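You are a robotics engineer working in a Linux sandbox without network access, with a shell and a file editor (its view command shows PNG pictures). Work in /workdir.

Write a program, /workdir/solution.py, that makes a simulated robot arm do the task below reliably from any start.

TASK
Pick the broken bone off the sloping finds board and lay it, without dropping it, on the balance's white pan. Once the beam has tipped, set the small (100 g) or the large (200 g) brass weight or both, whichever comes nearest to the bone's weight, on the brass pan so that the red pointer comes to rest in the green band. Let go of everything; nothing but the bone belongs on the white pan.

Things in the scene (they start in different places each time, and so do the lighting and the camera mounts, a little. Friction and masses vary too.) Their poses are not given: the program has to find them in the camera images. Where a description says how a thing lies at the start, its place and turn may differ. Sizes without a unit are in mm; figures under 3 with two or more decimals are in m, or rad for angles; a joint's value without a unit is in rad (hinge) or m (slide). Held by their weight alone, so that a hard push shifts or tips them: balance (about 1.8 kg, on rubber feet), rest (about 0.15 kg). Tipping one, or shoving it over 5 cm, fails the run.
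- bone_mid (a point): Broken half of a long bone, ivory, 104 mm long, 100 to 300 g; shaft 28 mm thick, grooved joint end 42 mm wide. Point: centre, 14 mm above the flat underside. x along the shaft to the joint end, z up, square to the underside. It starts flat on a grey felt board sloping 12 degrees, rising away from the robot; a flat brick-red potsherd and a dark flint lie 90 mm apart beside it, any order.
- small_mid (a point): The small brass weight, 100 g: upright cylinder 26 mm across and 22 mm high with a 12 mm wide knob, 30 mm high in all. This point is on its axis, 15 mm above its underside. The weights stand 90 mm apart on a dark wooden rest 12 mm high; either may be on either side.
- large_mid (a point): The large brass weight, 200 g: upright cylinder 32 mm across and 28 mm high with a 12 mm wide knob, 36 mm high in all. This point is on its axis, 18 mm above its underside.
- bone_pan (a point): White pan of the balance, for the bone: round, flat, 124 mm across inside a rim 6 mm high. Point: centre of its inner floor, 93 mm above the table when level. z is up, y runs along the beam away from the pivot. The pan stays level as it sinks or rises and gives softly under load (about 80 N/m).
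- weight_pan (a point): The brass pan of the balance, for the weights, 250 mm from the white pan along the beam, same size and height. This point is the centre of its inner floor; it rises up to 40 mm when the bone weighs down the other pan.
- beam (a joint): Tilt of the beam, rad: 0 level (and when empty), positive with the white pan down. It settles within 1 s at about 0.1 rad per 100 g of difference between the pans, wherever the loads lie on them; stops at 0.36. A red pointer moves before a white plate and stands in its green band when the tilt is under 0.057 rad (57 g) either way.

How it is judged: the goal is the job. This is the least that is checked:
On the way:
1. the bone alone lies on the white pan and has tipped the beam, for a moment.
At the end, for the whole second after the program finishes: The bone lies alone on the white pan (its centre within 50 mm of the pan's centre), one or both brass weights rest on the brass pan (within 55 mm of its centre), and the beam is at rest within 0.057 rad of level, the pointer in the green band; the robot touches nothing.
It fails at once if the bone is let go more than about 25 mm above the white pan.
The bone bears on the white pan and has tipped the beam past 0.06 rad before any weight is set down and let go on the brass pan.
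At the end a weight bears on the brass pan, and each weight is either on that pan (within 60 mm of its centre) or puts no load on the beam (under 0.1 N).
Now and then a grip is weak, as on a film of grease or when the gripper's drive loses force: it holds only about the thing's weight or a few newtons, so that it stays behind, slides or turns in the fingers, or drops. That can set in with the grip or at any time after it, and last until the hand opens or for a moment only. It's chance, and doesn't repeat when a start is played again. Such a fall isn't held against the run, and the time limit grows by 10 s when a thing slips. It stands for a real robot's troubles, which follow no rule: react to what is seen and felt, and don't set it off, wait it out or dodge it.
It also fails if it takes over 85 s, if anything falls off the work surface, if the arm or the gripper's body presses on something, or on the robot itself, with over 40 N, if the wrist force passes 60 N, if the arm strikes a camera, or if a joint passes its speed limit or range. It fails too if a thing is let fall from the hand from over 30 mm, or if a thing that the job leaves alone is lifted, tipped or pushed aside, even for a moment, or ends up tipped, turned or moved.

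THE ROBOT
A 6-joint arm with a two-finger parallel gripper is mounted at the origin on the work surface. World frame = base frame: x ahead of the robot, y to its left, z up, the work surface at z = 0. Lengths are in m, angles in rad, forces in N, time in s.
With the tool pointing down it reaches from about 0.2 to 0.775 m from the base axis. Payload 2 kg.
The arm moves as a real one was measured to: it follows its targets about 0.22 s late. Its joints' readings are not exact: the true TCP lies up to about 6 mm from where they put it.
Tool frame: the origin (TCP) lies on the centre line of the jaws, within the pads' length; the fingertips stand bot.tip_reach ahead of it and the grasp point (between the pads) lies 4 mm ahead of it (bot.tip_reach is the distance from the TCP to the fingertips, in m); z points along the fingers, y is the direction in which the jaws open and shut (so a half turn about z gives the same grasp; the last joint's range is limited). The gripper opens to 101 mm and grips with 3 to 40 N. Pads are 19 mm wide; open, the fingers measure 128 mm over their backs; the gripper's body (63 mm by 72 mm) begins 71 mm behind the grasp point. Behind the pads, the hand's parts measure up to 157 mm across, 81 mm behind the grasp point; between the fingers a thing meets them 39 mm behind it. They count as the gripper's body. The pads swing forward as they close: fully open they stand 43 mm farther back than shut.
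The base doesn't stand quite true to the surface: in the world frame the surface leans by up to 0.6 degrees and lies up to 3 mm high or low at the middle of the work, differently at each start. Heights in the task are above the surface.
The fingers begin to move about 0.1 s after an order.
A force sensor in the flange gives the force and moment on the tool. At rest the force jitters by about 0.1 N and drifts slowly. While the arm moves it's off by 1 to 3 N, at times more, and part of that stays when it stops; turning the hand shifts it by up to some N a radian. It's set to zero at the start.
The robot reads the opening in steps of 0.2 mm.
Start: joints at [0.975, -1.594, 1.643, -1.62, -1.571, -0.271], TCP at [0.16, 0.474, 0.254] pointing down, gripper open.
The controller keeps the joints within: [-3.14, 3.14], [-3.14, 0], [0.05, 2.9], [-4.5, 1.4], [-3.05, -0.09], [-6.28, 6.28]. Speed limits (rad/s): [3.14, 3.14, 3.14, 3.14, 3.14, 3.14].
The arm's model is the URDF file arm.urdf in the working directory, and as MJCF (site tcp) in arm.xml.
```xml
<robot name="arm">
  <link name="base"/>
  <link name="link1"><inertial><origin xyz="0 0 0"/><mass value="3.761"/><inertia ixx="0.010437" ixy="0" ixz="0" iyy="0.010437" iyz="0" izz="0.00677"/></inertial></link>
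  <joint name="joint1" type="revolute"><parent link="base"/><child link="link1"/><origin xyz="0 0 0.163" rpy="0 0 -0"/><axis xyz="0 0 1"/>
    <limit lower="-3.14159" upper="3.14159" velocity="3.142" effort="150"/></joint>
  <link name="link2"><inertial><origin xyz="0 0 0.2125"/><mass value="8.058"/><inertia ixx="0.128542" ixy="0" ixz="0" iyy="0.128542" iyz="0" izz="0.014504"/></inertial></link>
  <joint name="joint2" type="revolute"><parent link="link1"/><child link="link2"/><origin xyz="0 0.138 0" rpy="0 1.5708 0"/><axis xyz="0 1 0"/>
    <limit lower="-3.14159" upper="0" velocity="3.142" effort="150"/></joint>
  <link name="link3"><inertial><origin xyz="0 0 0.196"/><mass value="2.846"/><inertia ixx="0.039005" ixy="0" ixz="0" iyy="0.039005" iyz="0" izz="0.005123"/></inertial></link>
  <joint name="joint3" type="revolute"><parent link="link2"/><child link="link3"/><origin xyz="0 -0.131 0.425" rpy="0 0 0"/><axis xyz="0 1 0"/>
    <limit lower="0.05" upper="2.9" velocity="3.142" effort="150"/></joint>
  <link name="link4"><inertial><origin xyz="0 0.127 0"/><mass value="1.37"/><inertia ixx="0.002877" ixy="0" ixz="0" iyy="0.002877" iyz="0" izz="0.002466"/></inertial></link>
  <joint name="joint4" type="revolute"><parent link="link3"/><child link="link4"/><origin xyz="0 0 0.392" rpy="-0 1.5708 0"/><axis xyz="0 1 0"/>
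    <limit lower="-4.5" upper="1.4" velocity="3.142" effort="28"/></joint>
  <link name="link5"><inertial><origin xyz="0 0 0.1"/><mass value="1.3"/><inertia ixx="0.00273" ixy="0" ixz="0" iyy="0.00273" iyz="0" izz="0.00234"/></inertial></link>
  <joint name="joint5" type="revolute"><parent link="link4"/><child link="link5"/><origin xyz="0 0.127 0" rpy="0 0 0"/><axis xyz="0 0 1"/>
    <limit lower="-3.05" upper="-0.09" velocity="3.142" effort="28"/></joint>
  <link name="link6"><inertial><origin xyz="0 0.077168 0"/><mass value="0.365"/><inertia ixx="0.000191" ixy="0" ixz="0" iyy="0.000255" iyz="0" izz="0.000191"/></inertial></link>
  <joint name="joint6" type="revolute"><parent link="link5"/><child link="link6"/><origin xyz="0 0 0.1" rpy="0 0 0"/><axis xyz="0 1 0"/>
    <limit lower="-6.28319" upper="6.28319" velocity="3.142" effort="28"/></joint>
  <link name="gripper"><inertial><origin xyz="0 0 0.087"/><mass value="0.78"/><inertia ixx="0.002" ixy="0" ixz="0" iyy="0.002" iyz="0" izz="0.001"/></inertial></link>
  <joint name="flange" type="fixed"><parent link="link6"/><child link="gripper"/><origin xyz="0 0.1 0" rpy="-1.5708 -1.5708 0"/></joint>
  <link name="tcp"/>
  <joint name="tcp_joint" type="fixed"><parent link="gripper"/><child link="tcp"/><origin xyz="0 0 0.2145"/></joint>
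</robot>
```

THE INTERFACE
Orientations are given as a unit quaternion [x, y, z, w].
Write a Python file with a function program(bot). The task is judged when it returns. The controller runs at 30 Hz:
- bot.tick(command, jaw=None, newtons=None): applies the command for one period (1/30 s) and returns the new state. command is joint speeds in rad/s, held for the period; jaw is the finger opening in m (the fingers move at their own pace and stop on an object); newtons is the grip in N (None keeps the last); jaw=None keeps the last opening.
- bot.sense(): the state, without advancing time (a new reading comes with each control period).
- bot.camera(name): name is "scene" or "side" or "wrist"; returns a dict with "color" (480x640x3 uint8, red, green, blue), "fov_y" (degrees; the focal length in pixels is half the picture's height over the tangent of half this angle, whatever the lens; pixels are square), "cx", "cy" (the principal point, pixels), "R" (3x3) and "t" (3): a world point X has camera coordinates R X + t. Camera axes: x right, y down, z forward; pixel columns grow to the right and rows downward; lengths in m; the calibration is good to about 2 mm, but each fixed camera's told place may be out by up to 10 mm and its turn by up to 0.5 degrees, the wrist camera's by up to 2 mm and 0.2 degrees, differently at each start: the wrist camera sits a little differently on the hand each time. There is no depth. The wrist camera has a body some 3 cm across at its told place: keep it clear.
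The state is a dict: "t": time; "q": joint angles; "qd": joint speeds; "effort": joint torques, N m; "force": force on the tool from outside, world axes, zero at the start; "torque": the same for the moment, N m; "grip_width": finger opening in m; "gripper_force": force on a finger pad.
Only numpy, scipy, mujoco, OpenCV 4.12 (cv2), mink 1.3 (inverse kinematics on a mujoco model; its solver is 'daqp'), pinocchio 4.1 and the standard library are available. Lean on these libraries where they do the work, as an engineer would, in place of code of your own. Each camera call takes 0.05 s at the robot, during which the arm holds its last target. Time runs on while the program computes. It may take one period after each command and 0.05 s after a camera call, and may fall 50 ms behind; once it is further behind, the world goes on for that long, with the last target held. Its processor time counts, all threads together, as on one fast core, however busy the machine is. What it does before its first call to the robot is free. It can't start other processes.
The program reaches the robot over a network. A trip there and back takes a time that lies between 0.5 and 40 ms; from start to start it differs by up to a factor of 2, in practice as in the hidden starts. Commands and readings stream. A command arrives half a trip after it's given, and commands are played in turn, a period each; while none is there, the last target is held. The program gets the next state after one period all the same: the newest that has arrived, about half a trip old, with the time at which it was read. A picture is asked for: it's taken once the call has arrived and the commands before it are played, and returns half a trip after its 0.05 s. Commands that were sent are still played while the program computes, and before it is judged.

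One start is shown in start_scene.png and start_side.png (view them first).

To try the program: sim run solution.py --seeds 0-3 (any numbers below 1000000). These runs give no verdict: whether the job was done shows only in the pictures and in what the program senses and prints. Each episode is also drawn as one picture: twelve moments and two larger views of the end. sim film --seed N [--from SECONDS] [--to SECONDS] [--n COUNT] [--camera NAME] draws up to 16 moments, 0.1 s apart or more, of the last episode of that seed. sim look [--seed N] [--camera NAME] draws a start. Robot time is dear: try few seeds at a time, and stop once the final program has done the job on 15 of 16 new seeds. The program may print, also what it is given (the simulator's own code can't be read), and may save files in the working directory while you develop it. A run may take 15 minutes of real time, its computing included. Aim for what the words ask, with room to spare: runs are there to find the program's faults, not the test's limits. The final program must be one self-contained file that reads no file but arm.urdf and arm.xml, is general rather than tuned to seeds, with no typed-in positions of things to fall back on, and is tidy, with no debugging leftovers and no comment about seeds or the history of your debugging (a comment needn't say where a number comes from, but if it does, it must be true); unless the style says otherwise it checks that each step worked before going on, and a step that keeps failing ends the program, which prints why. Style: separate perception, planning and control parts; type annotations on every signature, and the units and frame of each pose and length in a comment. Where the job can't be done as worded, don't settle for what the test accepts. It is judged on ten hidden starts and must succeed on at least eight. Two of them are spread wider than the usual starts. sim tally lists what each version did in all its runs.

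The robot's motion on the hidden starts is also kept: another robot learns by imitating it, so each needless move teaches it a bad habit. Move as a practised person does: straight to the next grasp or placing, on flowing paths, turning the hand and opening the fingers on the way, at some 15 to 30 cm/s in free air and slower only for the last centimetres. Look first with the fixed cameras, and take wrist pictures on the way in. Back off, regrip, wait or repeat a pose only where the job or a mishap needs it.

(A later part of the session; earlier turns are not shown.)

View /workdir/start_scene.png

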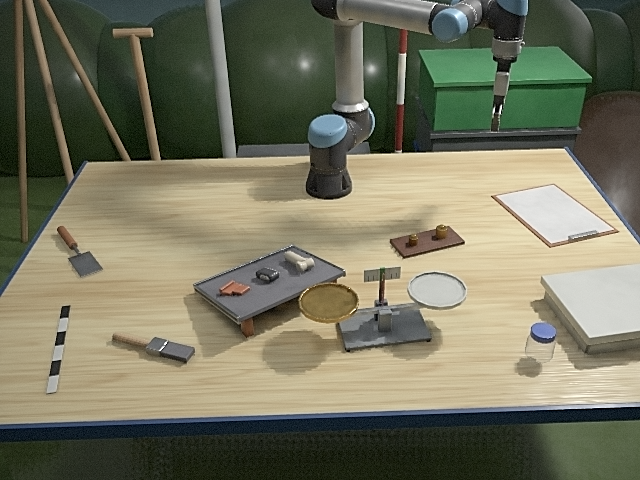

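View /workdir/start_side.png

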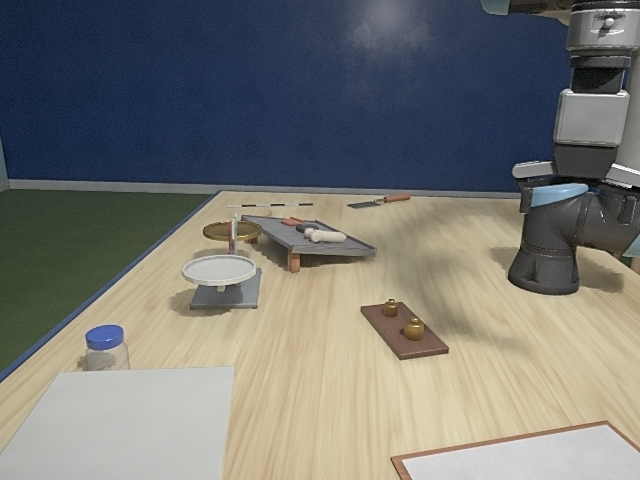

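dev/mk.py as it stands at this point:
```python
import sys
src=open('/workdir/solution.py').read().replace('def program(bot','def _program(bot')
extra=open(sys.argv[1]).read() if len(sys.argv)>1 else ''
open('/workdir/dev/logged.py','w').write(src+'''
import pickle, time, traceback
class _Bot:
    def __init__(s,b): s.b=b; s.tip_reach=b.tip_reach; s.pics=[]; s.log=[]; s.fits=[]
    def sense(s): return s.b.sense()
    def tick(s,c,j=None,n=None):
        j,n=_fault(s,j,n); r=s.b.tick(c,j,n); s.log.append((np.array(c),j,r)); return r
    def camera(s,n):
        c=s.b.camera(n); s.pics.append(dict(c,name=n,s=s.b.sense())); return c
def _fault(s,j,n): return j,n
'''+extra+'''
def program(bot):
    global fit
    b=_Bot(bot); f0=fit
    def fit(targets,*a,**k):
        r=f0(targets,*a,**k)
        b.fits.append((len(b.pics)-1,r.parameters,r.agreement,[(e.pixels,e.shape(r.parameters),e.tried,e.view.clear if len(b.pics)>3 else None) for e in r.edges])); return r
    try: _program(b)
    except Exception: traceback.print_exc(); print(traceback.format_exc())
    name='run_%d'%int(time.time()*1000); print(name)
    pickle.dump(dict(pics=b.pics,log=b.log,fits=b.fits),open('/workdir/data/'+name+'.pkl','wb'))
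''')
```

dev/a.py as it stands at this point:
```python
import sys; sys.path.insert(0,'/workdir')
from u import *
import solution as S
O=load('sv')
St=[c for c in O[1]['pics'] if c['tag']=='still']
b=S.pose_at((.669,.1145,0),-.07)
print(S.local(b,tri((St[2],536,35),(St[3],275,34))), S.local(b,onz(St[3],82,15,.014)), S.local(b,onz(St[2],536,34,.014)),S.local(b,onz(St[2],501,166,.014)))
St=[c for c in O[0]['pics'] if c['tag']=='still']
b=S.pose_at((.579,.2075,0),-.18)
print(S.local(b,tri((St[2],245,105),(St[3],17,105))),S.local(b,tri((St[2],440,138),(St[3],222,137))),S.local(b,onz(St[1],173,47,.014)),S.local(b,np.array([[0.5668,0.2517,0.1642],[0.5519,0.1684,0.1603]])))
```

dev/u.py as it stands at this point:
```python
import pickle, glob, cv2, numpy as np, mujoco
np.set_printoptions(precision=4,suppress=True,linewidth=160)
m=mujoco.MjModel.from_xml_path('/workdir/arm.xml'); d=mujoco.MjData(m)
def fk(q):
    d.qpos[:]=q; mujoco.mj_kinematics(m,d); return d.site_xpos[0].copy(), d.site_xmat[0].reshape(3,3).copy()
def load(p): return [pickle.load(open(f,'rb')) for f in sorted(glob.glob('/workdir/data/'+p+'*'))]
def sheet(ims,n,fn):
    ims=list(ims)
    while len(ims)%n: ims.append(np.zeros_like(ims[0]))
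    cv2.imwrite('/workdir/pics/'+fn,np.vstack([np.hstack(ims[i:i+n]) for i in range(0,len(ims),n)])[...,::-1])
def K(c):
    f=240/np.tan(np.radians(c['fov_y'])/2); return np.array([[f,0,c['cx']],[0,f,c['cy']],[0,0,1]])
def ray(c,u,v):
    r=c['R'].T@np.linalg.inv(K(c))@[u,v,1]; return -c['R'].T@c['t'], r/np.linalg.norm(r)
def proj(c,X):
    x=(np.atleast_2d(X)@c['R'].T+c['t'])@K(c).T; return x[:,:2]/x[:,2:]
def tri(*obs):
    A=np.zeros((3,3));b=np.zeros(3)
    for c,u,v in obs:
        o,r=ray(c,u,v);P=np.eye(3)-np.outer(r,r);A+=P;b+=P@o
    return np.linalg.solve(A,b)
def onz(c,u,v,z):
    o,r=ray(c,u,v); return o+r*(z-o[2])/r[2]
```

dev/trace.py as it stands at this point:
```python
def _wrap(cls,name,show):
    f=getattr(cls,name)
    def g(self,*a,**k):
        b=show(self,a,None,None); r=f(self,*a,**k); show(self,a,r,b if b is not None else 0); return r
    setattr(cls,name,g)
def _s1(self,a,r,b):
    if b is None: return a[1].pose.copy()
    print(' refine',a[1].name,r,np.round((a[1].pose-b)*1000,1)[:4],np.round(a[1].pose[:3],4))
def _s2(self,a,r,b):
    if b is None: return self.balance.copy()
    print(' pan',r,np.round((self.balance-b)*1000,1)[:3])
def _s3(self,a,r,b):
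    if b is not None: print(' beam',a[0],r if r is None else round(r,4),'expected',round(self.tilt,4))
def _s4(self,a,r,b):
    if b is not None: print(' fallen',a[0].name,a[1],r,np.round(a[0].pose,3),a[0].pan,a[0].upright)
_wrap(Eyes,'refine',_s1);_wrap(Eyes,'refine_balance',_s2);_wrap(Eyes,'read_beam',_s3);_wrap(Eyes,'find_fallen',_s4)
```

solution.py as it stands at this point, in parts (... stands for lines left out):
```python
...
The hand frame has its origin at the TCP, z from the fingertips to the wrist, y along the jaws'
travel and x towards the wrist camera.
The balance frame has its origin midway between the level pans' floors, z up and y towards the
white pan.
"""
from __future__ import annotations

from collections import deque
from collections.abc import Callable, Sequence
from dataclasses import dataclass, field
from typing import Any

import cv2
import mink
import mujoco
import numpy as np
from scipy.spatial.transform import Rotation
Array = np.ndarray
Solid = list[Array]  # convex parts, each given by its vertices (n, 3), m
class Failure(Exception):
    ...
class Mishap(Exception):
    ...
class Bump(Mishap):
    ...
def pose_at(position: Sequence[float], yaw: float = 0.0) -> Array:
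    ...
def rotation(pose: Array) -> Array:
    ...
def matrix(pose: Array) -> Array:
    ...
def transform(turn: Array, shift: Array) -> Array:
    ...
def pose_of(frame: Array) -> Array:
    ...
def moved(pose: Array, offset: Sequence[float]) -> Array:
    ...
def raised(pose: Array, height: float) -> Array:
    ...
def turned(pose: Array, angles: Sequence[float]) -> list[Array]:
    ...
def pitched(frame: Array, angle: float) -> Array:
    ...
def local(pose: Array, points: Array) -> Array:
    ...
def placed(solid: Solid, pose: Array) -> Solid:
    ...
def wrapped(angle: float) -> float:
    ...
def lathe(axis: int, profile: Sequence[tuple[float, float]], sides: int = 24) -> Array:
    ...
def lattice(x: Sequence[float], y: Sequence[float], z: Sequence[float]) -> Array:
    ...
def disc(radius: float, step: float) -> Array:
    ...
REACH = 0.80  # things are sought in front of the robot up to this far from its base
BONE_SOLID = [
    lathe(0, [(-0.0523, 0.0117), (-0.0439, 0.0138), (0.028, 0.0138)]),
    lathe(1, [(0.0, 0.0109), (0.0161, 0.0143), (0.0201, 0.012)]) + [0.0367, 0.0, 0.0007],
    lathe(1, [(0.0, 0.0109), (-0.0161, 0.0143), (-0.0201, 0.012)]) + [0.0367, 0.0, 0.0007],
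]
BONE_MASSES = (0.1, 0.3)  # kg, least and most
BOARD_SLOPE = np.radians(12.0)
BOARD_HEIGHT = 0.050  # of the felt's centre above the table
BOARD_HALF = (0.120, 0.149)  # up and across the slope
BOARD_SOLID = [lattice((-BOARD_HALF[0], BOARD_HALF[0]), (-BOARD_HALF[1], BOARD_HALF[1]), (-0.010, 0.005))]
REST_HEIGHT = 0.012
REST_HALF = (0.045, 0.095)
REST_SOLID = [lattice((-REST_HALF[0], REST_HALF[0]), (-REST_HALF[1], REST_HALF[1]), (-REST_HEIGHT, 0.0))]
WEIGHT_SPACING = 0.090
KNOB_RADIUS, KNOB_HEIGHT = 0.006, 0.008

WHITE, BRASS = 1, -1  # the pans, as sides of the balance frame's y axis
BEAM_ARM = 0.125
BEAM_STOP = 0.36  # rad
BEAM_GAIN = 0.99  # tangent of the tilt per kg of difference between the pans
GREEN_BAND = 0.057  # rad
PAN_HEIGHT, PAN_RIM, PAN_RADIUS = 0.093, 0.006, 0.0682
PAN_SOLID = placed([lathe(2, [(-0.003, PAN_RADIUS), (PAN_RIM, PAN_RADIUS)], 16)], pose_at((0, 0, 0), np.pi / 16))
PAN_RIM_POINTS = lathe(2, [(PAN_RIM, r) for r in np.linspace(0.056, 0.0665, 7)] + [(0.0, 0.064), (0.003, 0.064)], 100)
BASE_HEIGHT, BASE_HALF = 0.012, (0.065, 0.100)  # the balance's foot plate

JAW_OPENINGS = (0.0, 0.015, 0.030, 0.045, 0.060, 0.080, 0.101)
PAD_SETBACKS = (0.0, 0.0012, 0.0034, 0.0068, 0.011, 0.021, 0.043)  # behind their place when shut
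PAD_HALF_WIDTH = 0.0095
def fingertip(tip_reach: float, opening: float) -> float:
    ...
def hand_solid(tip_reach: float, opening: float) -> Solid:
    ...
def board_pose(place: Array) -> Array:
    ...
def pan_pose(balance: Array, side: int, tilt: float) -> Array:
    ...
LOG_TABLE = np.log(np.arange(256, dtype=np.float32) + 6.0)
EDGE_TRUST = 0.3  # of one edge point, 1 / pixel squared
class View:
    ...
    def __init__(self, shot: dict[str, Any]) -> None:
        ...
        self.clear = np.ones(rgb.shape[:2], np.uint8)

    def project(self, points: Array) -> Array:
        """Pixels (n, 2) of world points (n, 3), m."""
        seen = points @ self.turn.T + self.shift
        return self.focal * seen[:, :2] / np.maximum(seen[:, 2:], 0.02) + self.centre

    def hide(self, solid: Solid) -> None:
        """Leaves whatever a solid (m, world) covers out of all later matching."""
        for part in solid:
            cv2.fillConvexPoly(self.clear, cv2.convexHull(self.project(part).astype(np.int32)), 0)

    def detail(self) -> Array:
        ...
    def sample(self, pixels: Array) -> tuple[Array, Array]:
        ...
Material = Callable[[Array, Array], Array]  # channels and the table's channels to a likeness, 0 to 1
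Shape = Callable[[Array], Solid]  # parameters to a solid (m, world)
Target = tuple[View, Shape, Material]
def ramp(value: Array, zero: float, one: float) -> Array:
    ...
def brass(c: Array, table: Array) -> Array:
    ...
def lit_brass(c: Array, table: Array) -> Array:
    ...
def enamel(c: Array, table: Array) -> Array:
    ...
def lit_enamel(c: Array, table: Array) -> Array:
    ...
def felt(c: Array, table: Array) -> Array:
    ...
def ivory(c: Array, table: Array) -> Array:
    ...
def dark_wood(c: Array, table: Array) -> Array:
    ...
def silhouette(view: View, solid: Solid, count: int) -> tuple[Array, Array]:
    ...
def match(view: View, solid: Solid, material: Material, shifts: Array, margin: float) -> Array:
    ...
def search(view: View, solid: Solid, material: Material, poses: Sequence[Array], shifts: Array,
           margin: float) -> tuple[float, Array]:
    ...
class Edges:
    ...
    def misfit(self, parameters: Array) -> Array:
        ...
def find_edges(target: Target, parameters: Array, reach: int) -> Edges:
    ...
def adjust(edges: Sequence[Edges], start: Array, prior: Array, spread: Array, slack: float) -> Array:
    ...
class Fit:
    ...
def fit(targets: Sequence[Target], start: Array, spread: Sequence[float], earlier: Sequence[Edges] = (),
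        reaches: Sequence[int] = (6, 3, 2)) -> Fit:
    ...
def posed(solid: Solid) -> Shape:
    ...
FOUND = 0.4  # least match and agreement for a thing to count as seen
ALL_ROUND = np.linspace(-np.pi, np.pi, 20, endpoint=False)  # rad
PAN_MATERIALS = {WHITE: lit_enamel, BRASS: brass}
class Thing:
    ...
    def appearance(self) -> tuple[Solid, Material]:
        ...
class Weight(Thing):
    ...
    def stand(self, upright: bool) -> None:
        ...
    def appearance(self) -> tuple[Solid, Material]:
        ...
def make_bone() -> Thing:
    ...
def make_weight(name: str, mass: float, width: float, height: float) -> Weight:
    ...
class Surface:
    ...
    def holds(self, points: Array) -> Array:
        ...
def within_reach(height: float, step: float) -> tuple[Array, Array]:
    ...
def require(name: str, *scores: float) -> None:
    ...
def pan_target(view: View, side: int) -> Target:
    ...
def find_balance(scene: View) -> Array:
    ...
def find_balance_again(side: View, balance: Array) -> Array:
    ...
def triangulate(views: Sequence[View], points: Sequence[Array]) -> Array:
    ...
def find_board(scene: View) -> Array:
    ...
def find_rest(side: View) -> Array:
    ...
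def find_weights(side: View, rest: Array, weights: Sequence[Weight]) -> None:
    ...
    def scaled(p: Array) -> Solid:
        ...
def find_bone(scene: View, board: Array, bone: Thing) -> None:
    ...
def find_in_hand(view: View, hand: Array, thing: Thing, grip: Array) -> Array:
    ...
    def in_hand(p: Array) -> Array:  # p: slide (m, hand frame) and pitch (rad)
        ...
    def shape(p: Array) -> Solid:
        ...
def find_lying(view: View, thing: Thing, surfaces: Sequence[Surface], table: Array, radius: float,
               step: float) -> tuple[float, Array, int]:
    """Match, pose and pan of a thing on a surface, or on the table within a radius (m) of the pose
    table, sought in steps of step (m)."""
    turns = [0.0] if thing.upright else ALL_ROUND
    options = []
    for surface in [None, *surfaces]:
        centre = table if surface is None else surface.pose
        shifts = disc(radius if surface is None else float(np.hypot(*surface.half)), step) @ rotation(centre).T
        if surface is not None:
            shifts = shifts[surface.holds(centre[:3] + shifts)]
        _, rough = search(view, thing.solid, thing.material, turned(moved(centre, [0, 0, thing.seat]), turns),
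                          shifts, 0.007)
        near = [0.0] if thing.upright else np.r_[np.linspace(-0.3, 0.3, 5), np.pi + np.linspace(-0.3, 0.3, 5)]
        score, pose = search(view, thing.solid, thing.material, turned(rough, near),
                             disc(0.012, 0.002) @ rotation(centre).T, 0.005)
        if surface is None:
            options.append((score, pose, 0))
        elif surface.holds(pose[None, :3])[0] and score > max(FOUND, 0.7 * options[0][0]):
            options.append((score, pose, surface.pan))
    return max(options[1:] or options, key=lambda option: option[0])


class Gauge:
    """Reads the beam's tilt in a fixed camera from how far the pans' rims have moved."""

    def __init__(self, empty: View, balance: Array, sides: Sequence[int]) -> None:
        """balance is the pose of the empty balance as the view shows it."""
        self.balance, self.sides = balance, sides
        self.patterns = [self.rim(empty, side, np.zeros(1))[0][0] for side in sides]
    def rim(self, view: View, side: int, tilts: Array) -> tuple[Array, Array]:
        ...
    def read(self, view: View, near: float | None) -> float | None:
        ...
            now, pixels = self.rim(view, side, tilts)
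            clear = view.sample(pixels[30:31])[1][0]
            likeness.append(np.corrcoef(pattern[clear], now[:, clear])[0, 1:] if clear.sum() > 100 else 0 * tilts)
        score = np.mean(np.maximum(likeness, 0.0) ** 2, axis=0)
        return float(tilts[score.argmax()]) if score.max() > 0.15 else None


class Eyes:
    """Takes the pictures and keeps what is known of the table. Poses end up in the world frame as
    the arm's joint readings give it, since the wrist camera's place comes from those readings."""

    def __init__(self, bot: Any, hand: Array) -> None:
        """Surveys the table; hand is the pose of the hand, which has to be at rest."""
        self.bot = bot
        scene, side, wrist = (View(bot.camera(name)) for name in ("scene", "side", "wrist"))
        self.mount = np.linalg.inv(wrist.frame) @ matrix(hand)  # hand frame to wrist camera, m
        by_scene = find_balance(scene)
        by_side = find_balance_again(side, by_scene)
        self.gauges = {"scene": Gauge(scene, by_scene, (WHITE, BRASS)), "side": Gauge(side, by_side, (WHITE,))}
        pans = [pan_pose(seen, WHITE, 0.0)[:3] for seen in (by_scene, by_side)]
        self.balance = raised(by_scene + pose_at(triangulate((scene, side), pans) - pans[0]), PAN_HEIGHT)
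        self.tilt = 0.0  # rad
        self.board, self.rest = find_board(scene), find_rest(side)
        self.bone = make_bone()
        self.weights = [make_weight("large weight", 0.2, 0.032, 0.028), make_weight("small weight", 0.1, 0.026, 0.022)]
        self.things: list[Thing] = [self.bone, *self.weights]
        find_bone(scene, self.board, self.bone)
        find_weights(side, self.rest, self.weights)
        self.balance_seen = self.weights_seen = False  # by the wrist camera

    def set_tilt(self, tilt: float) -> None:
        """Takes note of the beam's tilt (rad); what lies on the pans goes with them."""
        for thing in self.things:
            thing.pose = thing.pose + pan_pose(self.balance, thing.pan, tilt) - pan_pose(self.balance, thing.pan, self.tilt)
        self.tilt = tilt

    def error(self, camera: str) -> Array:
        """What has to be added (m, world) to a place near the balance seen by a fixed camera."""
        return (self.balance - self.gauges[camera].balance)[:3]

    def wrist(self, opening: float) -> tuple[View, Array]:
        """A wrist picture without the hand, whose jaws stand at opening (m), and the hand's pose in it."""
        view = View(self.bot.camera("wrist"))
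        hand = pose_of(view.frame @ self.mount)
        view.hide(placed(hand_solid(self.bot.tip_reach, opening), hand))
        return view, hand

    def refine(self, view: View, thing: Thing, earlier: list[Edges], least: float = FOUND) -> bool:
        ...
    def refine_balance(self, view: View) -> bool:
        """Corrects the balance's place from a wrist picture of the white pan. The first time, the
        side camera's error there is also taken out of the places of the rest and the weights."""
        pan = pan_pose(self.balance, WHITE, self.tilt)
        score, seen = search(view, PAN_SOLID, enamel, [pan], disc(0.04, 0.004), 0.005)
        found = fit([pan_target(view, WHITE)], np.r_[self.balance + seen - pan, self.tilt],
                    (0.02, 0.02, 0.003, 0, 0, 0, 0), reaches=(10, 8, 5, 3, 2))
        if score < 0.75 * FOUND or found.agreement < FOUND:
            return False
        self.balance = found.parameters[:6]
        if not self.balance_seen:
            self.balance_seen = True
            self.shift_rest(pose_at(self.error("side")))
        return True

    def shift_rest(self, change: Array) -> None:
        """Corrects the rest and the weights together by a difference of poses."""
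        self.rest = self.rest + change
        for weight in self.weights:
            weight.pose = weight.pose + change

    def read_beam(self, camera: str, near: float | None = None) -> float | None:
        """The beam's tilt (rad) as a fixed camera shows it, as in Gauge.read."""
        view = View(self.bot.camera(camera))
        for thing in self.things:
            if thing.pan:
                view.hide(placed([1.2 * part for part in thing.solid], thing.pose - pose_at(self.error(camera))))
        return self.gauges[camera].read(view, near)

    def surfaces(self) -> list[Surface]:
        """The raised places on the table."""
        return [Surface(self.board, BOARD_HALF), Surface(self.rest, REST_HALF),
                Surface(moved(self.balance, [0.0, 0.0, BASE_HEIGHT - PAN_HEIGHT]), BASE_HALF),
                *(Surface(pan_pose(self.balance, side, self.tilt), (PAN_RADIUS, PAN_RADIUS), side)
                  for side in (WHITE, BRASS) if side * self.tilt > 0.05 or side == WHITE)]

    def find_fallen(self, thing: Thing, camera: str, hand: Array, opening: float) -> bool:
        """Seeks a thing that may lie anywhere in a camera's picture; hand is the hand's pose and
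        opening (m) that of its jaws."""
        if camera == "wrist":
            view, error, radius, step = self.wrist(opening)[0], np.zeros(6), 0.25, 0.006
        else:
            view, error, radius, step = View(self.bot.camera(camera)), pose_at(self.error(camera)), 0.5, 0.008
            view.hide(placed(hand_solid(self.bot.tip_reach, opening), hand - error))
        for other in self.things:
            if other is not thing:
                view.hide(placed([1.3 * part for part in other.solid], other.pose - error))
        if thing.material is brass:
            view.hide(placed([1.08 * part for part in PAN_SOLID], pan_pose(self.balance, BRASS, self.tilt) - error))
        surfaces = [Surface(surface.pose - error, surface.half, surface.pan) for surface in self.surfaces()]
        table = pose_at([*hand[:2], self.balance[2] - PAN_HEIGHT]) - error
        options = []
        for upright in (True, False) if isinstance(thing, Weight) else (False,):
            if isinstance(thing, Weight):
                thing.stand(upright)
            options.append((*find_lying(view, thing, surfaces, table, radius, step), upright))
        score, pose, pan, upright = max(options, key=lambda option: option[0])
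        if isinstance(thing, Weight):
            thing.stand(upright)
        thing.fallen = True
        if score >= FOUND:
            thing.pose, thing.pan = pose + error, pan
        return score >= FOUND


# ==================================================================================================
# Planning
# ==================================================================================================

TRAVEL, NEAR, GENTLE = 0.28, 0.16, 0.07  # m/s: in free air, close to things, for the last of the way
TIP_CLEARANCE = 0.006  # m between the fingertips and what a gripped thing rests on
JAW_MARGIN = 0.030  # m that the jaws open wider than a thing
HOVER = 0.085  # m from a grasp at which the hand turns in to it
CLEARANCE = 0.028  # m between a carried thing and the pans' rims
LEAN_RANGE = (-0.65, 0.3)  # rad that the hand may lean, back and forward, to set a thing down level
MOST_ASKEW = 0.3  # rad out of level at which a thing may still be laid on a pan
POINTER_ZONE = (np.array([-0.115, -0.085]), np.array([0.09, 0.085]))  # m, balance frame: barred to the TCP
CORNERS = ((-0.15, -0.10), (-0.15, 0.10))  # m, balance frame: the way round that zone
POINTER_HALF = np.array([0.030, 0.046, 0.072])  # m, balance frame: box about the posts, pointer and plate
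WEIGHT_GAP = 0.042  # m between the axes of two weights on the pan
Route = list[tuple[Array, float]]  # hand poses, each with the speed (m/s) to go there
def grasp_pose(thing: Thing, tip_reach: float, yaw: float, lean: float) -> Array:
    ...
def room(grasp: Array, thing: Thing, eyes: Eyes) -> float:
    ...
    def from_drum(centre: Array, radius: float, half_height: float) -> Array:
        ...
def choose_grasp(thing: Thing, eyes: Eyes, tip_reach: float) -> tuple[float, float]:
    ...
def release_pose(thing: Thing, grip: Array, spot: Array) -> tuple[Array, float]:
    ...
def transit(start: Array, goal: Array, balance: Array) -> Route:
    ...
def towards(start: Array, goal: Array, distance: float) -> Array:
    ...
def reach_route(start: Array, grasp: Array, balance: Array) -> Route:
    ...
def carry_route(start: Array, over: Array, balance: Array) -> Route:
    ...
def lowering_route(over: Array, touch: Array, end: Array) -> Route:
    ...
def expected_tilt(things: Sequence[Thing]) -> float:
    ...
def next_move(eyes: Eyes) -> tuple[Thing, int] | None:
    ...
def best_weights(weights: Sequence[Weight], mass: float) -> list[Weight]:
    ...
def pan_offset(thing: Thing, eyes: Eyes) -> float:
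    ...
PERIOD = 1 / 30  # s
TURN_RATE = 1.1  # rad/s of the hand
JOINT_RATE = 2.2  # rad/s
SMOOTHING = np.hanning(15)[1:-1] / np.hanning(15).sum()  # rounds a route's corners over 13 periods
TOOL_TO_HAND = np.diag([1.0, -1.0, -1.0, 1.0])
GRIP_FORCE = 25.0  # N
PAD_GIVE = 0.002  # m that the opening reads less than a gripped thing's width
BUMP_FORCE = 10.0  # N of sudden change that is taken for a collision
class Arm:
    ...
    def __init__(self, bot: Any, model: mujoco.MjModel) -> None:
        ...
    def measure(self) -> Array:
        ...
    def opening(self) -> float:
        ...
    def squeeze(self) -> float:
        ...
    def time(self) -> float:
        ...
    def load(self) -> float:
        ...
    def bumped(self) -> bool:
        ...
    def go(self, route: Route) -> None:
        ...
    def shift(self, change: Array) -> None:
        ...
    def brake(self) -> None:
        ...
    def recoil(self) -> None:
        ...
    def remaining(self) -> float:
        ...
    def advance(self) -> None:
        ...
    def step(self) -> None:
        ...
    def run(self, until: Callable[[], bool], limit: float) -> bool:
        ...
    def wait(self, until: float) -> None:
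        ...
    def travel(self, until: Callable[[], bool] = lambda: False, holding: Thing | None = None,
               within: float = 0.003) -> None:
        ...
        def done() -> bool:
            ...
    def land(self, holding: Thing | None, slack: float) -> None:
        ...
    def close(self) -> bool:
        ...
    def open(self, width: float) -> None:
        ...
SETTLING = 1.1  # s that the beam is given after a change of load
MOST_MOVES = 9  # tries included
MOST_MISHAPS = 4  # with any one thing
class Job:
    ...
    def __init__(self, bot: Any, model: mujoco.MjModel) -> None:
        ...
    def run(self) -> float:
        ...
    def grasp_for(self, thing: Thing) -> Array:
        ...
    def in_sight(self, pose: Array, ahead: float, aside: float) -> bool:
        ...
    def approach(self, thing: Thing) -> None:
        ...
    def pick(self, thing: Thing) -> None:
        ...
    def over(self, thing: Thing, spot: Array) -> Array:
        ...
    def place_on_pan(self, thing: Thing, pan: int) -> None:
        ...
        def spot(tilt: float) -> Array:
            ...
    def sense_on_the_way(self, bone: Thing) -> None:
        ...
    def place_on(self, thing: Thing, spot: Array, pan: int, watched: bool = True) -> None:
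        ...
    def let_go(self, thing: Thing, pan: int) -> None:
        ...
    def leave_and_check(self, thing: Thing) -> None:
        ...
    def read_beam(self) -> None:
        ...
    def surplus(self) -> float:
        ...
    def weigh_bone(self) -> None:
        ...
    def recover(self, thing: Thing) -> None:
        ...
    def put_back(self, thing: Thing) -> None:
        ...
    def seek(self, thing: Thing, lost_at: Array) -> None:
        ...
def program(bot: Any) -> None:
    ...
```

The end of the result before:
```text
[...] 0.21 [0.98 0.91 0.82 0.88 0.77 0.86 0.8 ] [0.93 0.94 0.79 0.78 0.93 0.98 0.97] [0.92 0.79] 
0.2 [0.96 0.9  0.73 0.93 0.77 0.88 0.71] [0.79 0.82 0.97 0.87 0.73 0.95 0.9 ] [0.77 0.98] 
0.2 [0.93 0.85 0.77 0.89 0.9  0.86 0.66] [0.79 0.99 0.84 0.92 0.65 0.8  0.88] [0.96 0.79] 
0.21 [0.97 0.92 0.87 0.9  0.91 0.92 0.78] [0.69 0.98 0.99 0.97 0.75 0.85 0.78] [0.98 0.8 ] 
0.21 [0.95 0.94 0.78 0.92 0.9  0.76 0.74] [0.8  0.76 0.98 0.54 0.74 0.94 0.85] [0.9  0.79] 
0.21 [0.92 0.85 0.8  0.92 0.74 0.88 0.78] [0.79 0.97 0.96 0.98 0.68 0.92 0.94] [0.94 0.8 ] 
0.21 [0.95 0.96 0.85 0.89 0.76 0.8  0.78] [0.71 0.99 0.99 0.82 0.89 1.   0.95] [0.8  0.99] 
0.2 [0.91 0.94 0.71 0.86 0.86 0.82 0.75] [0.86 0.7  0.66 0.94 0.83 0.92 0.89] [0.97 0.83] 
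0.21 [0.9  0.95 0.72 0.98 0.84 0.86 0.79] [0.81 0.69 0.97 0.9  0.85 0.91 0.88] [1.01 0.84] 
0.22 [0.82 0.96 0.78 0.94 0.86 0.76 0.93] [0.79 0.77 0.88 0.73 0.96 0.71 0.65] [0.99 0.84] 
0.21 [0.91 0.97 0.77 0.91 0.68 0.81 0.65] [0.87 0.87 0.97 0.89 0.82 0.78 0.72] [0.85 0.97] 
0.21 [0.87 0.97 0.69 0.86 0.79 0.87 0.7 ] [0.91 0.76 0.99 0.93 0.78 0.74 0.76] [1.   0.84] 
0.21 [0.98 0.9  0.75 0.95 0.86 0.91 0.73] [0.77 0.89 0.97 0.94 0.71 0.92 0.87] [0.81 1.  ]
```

```bash
cd /workdir; python - <<'E'
s=open('solution.py').read()
def rep(a,b):
    global s
    assert s.count(a)==1,(s.count(a),a); s=s.replace(a,b)
rep("(0.02, 0.02, 0.003, 0, 0, 0, 0), reaches","(0.02, 0.02, 0.003, 0.05, 0, 0, 0), reaches")
rep('''        """What has to be added (m, world) to a place near the balance seen by a fixed camera."""
        return (self.balance - self.gauges[camera].balance)[:3]''','''        """What has to be added (m, world) to a place near the white pan seen by a fixed camera."""
        return (pan_pose(self.balance, WHITE, 0.0) - pan_pose(self.gauges[camera].balance, WHITE, 0.0))[:3]''')
rep("0.093, 0.006, 0.0682","0.093, 0.006, 0.068")
open('solution.py','w').write(s)
s=open('dev/trace.py').read().replace("np.round((self.balance-b)*1000,1)[:3]","np.round((self.balance-b)*1000,1)[:4]")
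open('dev/trace.py','w').write(s)
open('dev/touch.py','w').write(s+'''
_cl=Arm.close
def _close(self):
    self.wait(self.time+.5); p=self.lead.copy(); f=self.forces[-1][2]
    self.go([(moved(p,[0,0,-.024]),.008)])
    self.run(lambda:self.forces[-1][2]-f>2.0,4)
    d=-local(p,self.pose[:3])[2]; print('  touch after',round(d*1000,1),'mm; opening',round(self.opening*1000),'predicted',round(1000*(TIP_CLEARANCE+fingertip(.019,self.jaw-JAW_MARGIN)-fingertip(.019,self.opening)),1))
    self.recoil(); self.go([(p,.05)]); self.wait(self.time+1)
    return _cl(self)
Arm.close=_close
''')
E
python dev/mk.py dev/touch.py; sim run dev/logged.py --seeds 9-11
```

```text
seed 9: ran (26.97 s, 0.21 s of it while the program computed)
  peaks (forces smoothed over 0.04 s; joint_speed as a share of its limit): {'wrist_N': 13.0, 'joint_speed': 0.34}
  printed:
     refine bone True [ 11.8 -10.8   4.8   9.9] [ 0.4482 -0.3055  0.066 ]
     refine bone True [-0.8  1.6  3.4 -1.4] [ 0.4474 -0.3039  0.0694]
      touch after 15.0 mm; opening 58 predicted 13.3
     pan True [ -1.3 -12.9   2.  -24.7]
     beam scene 0.187 expected 0.1862
     refine large weight True [-8.5 19.5  0.   0. ] [0.3415 0.3711 0.032 ]
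     refine large weight True [-0.4  0.1  0.   0. ] [0.3411 0.3712 0.032 ]
      touch after 14.7 mm; opening 62 predicted 14.2
     beam scene -0.002 expected -0.0088
    Done: the bone weighs about 198 g; with the large weight the tilt is -0.002 rad
    run_1799216205915
seed 10: ran (36.66 s, 0.23 s of it while the program computed)
  peaks (forces smoothed over 0.04 s; joint_speed as a share of its limit): {'wrist_N': 13.01, 'joint_speed': 0.29}
  printed:
     refine bone True [ -2.6 -15.4  -0.7  -9. ] [ 0.4955 -0.3903  0.0621]
     refine bone True [-0.6  2.6  3.   1.6] [ 0.4949 -0.3877  0.0652]
      touch after 11.6 mm; opening 58 predicted 13.3
     pan True [ -1.1  -5.8   4.  -24.3]
     beam scene 0.265 expected 0.2887
     refine large weight True [-1.3  5.4  0.   0. ] [0.3924 0.2958 0.034 ]
      touch after 12.1 mm; opening 62 predicted 14.2
     beam scene 0.072 expected 0.0733
     refine small weight True [-0.6  3.1  0.   0. ] [0.3693 0.3837 0.031 ]
     refine small weight True [-0.2  0.   0.   0. ] [0.3691 0.3838 0.031 ]
      touch after 10.4 mm; opening 56 predicted 13.1
     beam scene -0.025 expected -0.0269
    Done: the bone weighs about 275 g; with the large weight and the small weight the tilt is -0.025 rad
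    run_1799216211141
seed 11: ran (26.72 s, 0.21 s of it while the program computed)
  peaks (forces smoothed over 0.04 s; joint_speed as a share of its limit): {'wrist_N': 11.14, 'joint_speed': 0.36}
  printed:
     refine bone True [ 10.5   7.    4.3 -10.7] [ 0.4549 -0.4797  0.0689]
     refine bone True [-0.1  0.7  0.9  8.2] [ 0.4548 -0.479   0.0697]
      touch after 17.5 mm; opening 58 predicted 13.3
     pan True [ -7.3  10.9   0.8 -15.1]
     beam scene 0.119 expected 0.1075
     refine small weight True [-0.2  0.7  0.   0. ] [0.41   0.3235 0.0278]
      touch after 15.3 mm; opening 56 predicted 13.1
     beam scene 0.02 expected 0.0206
    Done: the bone weighs about 120 g; with the small weight the tilt is +0.020 rad
    run_1799216203706
seed 9 drawn, picture: /workdir/pics/film_32_9.png
seed 10 drawn, picture: /workdir/pics/film_32_10.png
seed 11 drawn, picture: /workdir/pics/film_32_11.png
3 run
```

```bash
cd /workdir; python - <<'E'
s=open('solution.py').read()
def rep(a,b):
    global s
    assert s.count(a)==1,(s.count(a),a); s=s.replace(a,b)
def between(a,b,new):
    global s
    i=s.index(a); j=s.index(b,i) if b else len(s); s=s[:i]+new+s[j:]
rep("TIP_CLEARANCE = 0.006","TIP_CLEARANCE = 0.005")
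rep("from collections import deque","import copy\nfrom collections import deque")
rep('''    def hide(self''','''    def rays(self, points: Array) -> Array:
        """Directions (n, 3; world) from the camera to world points (n, 3), m."""
        offsets = points - self.frame[:3, 3]
        return offsets / np.linalg.norm(offsets, axis=1, keepdims=True)

    def aimed(self, seen: Array, true: Array) -> View:
        """This picture with the camera's told turn corrected, so that what seemed to be at the
        points seen (n, 3; m, world) lies in the direction of the points true."""
        view, correction = copy.copy(self), Rotation.align_vectors(self.rays(true), self.rays(seen))[0].as_matrix()
        view.frame = transform(correction @ self.frame[:3, :3], self.frame[:3, 3])
        view.turn = view.frame[:3, :3].T
        view.shift = -view.turn @ view.frame[:3, 3]
        return view

    def hide(self''')
between("class Gauge","class Eyes",'''def read_tilt(empty: View, view: View, balance: Array, sides: Sequence[int], near: float | None) -> float | None:
    """The beam's tilt (rad) from how far the rims of the pans on these sides have moved since the
    picture of the empty balance. It is sought close to near (rad) if given; None if unclear."""

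    def travel(side: int, tilts: Array) -> Array:
        return side * BEAM_ARM * np.c_[0 * tilts, np.cos(tilts), -np.sin(tilts)] @ rotation(balance).T

    def rim(side: int, tilts: Array) -> Array:
        points = placed([PAN_RIM_POINTS], balance)[0] + travel(side, tilts)[:, None]
        return np.float32(view.project(points.reshape(-1, 3))).reshape(len(tilts), -1, 2)

    if near is None:
        tilts = np.linspace(-BEAM_STOP, BEAM_STOP, 49)
        scores = sum(match(view, placed(PAN_SOLID, balance), PAN_MATERIALS[side], travel(side, tilts), 0.005)
                     for side in sides)
        near = float(tilts[scores.argmax()])
    tilts, score = near + np.linspace(-0.04, 0.04, 81), np.zeros(81)
    before, now = empty.detail(), view.detail()
    for side in sides:
        clear = view.sample(rim(side, np.array([near])))[1][0]
        if clear.sum() > 100:
            pattern = cv2.remap(before, rim(side, np.zeros(1)), None, cv2.INTER_CUBIC)[:, clear]
            likeness = np.corrcoef(pattern, cv2.remap(now, rim(side, tilts), None, cv2.INTER_CUBIC)[:, clear])[0, 1:]
            score += np.maximum(likeness, 0.0) ** 2 / len(sides)
    return float(tilts[score.argmax()]) if score.max() > 0.15 else None


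@dataclass
class Survey:
    """A fixed camera's picture of the empty balance."""
    view: View
    balance: Array  # pose, as this camera's told place puts it
    sides: tuple[int, ...]  # the pans that it shows well

    def aim(self, view: View, balance: Array) -> View:
        """A picture from this camera, corrected so as to show the balance at its true pose."""
        return view.aimed(*(np.array([pan_pose(pose, side, 0.0)[:3] for side in self.sides])
                            for pose in (self.balance, balance)))


''')
rep('''self.gauges = {"scene": Gauge(scene, by_scene, (WHITE, BRASS)), "side": Gauge(side, by_side, (WHITE,))}''','''self.surveys = {"scene": Survey(scene, by_scene, (WHITE, BRASS)), "side": Survey(side, by_side, (WHITE,))}''')
between("    def error(self","    def wrist(",'''    def fixed(self, camera: str) -> View:
        """A picture from a fixed camera, corrected by what is known of the balance's place."""
        return self.surveys[camera].aim(View(self.bot.camera(camera)), self.balance)

''')
rep('''            self.shift_rest(pose_at(self.error("side")))
''','''            told = self.surveys["side"].view
            aimed = self.surveys["side"].aim(told, self.balance)
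            eye, ray = told.frame[:3, 3], aimed.turn.T @ told.turn @ told.rays(self.rest[None, :3])[0]
            height = self.balance[2] - PAN_HEIGHT + REST_HEIGHT
            self.shift_rest(pose_at(eye + ray * (height - eye[2]) / ray[2] - self.rest[:3]))
''')
between("    def read_beam(self, camera","    def surfaces",'''    def read_beam(self, camera: str, near: float | None = None) -> float | None:
        """The beam's tilt (rad) as a fixed camera shows it; see read_tilt."""
        view, survey = self.fixed(camera), self.surveys[camera]
        for thing in self.things:
            if thing.pan:
                view.hide(placed([1.2 * part for part in thing.solid], thing.pose))
        return read_tilt(survey.view, view, self.balance, survey.sides, near)

''')
between('''        if camera == "wrist":
            view, error''','''        options = []
        for upright''','''        if camera == "wrist":
            view, radius, step = self.wrist(opening)[0], 0.25, 0.006
        else:
            view, radius, step = self.fixed(camera), 0.5, 0.008
            view.hide(placed(hand_solid(self.bot.tip_reach, opening), hand))
        for other in self.things:
            if other is not thing:
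                view.hide(placed([1.3 * part for part in other.solid], other.pose))
        if thing.material is brass:
            view.hide(placed([1.08 * part for part in PAN_SOLID], pan_pose(self.balance, BRASS, self.tilt)))
        surfaces, table = self.surfaces(), pose_at([*hand[:2], self.balance[2] - PAN_HEIGHT])
''')
rep("pose + error, pan","pose, pan")
open('solution.py','w').write(s)
E
cat > dev/t9.py <<'E'
import sys; sys.path.insert(0,'/workdir')
from u import *
import solution as S, time
class B:
    tip_reach=.019
    def __init__(s,o): s.o=o; s.i=0
    def camera(s,n): s.i+=1; return s.o['pics'][s.i-1]
for o in load('run'):
    b=B(o); p,R=fk(o['pics'][2]['s']['q']); e=S.Eyes(b,S.pose_of(S.transform(R,p)@S.TOOL_TO_HAND)); b0=e.balance.copy(); out=[]; dw=None
    for i,c in enumerate(o['pics']):
        P=fk(c['s']['q'])[0]; b.i=i
        if i<3: continue
        if c['name']=='wrist' and not e.balance_seen and abs(c['s']['grip_width']-.0255)<.003:
            v,h=e.wrist(c['s']['grip_width']); v.clear[180:,300:430]=0; e.refine_balance(v)
        elif c['name']=='scene' and e.balance_seen:
            e.bone.pan=1; e.bone.pose=S.moved(S.pan_pose(e.balance,1,e.tilt),[0,0,.014]); t=e.read_beam('scene'); e.set_tilt(t); b.i=i; t0=time.process_time(); t=e.read_beam('scene'); t0=time.process_time()-t0; out.append(np.tan(t)/.99)
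        elif c['name']=='wrist' and out and dw is None:
            v,h=e.wrist(.052); w=min(e.weights,key=lambda w:np.linalg.norm((w.pose-h)[:2])); p=w.pose.copy()
            if e.refine(v,w,[]): dw=(w.pose-p)[:2]
    print(np.round(out,3),dw,round(t0,3))
E
python dev/t9.py
echo '[[[1,1.0],[3,0.9]],[[1,1.7],[3,1.6]],[[1,2.2],[3,1.25]],[[1,1.35],[3,2.0]]]' > dev/plan.json; python dev/mk.py dev/fault.py; sim run dev/logged.py --seeds 12-15
```

```text
[0.127 0.028 0.028] [-0.0027  0.0036] 0.026
[0.222 0.023 0.023] [-0.0032  0.0088] 0.026
[0.238 0.035 0.035] [-0.0033 -0.0033] 0.025
[0.201 0.001] [-0.003   0.0042] 0.025
[0.237 0.033] [ 0.0021 -0.0064] 0.025
[ 0.289  0.089 -0.01 ] [-0.0002  0.0056] 0.021
[0.126 0.025] [-0.0016  0.0064] 0.025
[ 0.185 -0.016] [-0.0004  0.0004] 0.025
[0.103 0.002] [ 0.0001 -0.0015] 0.025
[0.121 0.02 ] [-0.0023  0.0026] 0.025
[ 0.191 -0.002] [-0.002   0.0034] 0.021
[ 0.274  0.073 -0.024] [0.0001 0.0027] 0.025
seed 12: ran (36.13 s, 0.9 s of it while the program computed)
  peaks (forces smoothed over 0.04 s; joint_speed as a share of its limit): {'wrist_N': 6.25, 'joint_speed': 0.36}
  printed:
    plan [[1, 1.35], [3, 2.0]]
     refine bone True [-8.8 -6.2  1.1 -1.5] [ 0.4448 -0.1611  0.064 ]
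     refine bone True [-0.6  1.3  1.7  2.1] [ 0.4442 -0.1598  0.0657]
    DROP 5.88
    6.2 s: the bone slipped
     refine bone False [0. 0. 0. 0.] [ 0.4442 -0.1598  0.0657]
     beam scene -0.0 expected 0.0
     fallen bone wrist True [ 0.503  0.087  0.014 -0.314  0.     0.   ] 0 False
     refine bone True [ -0.2   1.   -0.9 -52.1] [0.5027 0.0881 0.0131]
     refine bone True [-0.4 -0.1 -0.4  1.2] [0.5022 0.088  0.0127]
     pan True [-3.5  5.3  5.2]
     beam scene 0.249 expected 0.2492
     beam side 0.248 expected 0.2492
     refine large weight True [ 1.7 -0.4  0.   0. ] [0.3525 0.4391 0.0352]
    DROP 18.33
    18.7 s: the large weight slipped
     refine large weight False [0. 0. 0. 0.] [0.3525 0.4391 0.0352]
     beam scene 0.248 expected 0.2485
     beam side 0.248 expected 0.2485
     fallen large weight wrist True [ 0.492  0.044  0.021 -1.735  0.     0.   ] 0 False
     refine large weight True [  -0.3    2.     0.  -101.3] [0.4919 0.046  0.0212]
     refine large weight True [-0.8  0.2  0.  10.7] [0.4911 0.0462 0.0212]
     beam scene 0.055 expected 0.0552
     beam side 0.057 expected 0.0552
     refine small weight True [1.  1.3 0.  0. ] [0.3853 0.3536 0.0322]
     beam scene -0.045 expected -0.0429
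     beam side -0.044 expected -0.0429
    Done: the bone weighs about 255 g; with the large weight and the small weight the tilt is -0.044 rad
    run_1799216304572
seed 13: ran (27.77 s, 0.92 s of it while the program computed)
  peaks (forces smoothed over 0.04 s; joint_speed as a share of its limit): {'wrist_N': 6.8, 'joint_speed': 0.28}
  printed:
    plan [[1, 1.35], [3, 2.0]]
     refine bone True [ 2.8 -4.8 -0.1 -7. ] [ 0.6656 -0.237   0.0627]
     refine bone True [-1.6  1.4 -0.1  2.5] [ 0.664  -0.2357  0.0626]
    DROP 6.43
    6.8 s: the bone slipped
     refine bone False [0. 0. 0. 0.] [ 0.664  -0.2357  0.0626]
     beam scene 0.0 expected 0.0
     fallen bone wrist True [ 0.572 -0.014  0.014 -0.628  0.     0.   ] 0 False
     refine bone True [  -2.3   -2.    -1.4 -111.1] [ 0.5694 -0.0161  0.0126]
     refine bone True [ 1.8 -0.3  1.9  3.4] [ 0.5712 -0.0164  0.0144]
     pan True [2.5 1.2 4.4]
     beam scene 0.203 expected 0.2578
     refine large weight True [0.7 7.5 0.  0. ] [0.4308 0.3813 0.0344]
    DROP 18.9
    19.3 s: the large weight slipped
     refine large weight False [0. 0. 0. 0.] [0.4308 0.3813 0.0344]
     beam scene 0.204 expected 0.203
     fallen large weight wrist True [ 0.536 -0.018  0.022  0.     0.     0.   ] 0 True
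     refine large weight True [-3.2 -0.2  0.   0. ] [ 0.5324 -0.0182  0.0224]
     beam scene 0.009 expected 0.0089
    Done: the bone weighs about 209 g; with the large weight the tilt is +0.009 rad
    run_1799216304450
seed 14: ran (17.75 s, 1.69 s of it while the program computed)
  peaks (forces smoothed over 0.04 s; joint_speed as a share of its limit): {'wrist_N': 31.9, 'joint_speed': 0.27}
  printed:
    plan [[1, 1.0], [3, 0.9]]
     refine bone True [ 4.4 -8.7  0.3 -3.9] [ 0.5308 -0.2364  0.0648]
     refine bone True [-0.7  1.6  2.1  5.2] [ 0.53   -0.2348  0.0669]
    DROP 5.84
    6.2 s: the bone slipped
     refine bone False [0. 0. 0. 0.] [ 0.53   -0.2348  0.0669]
     beam scene -0.001 expected 0.0
     fallen bone wrist True [ 0.471 -0.031  0.014  3.292  0.     0.   ] 0 False
     refine bone True [-12.1   1.1   0.4 -30.3] [ 0.4589 -0.0301  0.0144]
    9.0 s: the hand met something in its way
     refine bone False [0. 0. 0. 0.] [ 0.4589 -0.0301  0.0144]
     beam scene -0.001 expected -0.001
     fallen bone wrist True [ 0.462 -0.031  0.014 -2.992  0.     0.   ] 0 False
     refine bone True [ -0.5   1.1   0.4 -13.4] [ 0.4618 -0.03    0.0144]
    11.4 s: the hand met something in its way
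     refine bone False [0. 0. 0. 0.] [ 0.4618 -0.03    0.0144]
     beam scene -0.001 expected -0.001
     fallen bone wrist True [ 0.467 -0.033  0.014  3.292  0.     0.   ] 0 False
     refine bone True [ -5.1   2.5   0.4 -26.9] [ 0.4618 -0.0301  0.0144]
    13.9 s: the hand met something in its way
     refine bone False [0. 0. 0. 0.] [ 0.4618 -0.0301  0.0144]
     beam scene -0.001 expected -0.001
     fallen bone wrist True [ 0.465 -0.033  0.014 -2.992  0.     0.   ] 0 False
     refine bone True [ -3.3   3.    0.3 -12.9] [ 0.4616 -0.0298  0.0143]
    Stopped: it keeps going wrong: the hand met something in its way
    run_1799216293664
seed 15: ran (28.15 s, 0.92 s of it while the program computed)
  peaks (forces smoothed over 0.04 s; joint_speed as a share of its limit): {'wrist_N': 6.66, 'joint_speed': 0.35}
  printed:
    plan [[1, 1.0], [3, 0.9]]
     refine bone True [ -9.3 -10.9   2.  -50.8] [ 0.4996 -0.3463  0.0665]
     refine bone True [-0.2 -1.3 -2.3 10.3] [ 0.4995 -0.3476  0.0642]
    DROP 6.18
    6.5 s: the bone slipped
     refine bone False [0. 0. 0. 0.] [ 0.4995 -0.3476  0.0642]
     beam scene 0.0 expected 0.0
     fallen bone wrist True [ 0.489 -0.103  0.014  0.     0.     0.   ] 0 False
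     refine bone True [ 1.4 -0.2 -2.2 97.6] [ 0.4902 -0.1031  0.0118]
     refine bone True [ 0.6 -0.3 -0.   7.5] [ 0.4908 -0.1034  0.0117]
     pan True [ 3.7 -1.2  4.9]
     beam scene 0.147 expected 0.1278
     beam side 0.147 expected 0.1278
     refine small weight True [ 1.4 -3.   0.   0. ] [0.3773 0.2524 0.0319]
    DROP 17.16
    17.5 s: the small weight slipped
     refine small weight False [0. 0. 0. 0.] [0.3773 0.2524 0.0319]
     beam scene 0.147 expected 0.147
     beam side 0.148 expected 0.147
     fallen small weight wrist True [0.406 0.121 0.018 2.199 0.    0.   ] 0 False
     refine large weight True [-1.   5.6  0.   0. ] [0.3818 0.343  0.0349]
     refine large weight True [-0.3  0.3  0.   0. ] [0.3815 0.3433 0.0349]
     beam scene -0.052 expected -0.0494
     beam side -0.049 expected -0.0494
    Done: the bone weighs about 149 g; with the large weight the tilt is -0.050 rad
    run_1799216303496
seed 12 drawn, picture: /workdir/pics/film_36_12.png
seed 13 drawn, picture: /workdir/pics/film_36_13.png
seed 14 drawn, picture: /workdir/pics/film_36_14.png
seed 15 drawn, picture: /workdir/pics/film_36_15.png
4 run
```

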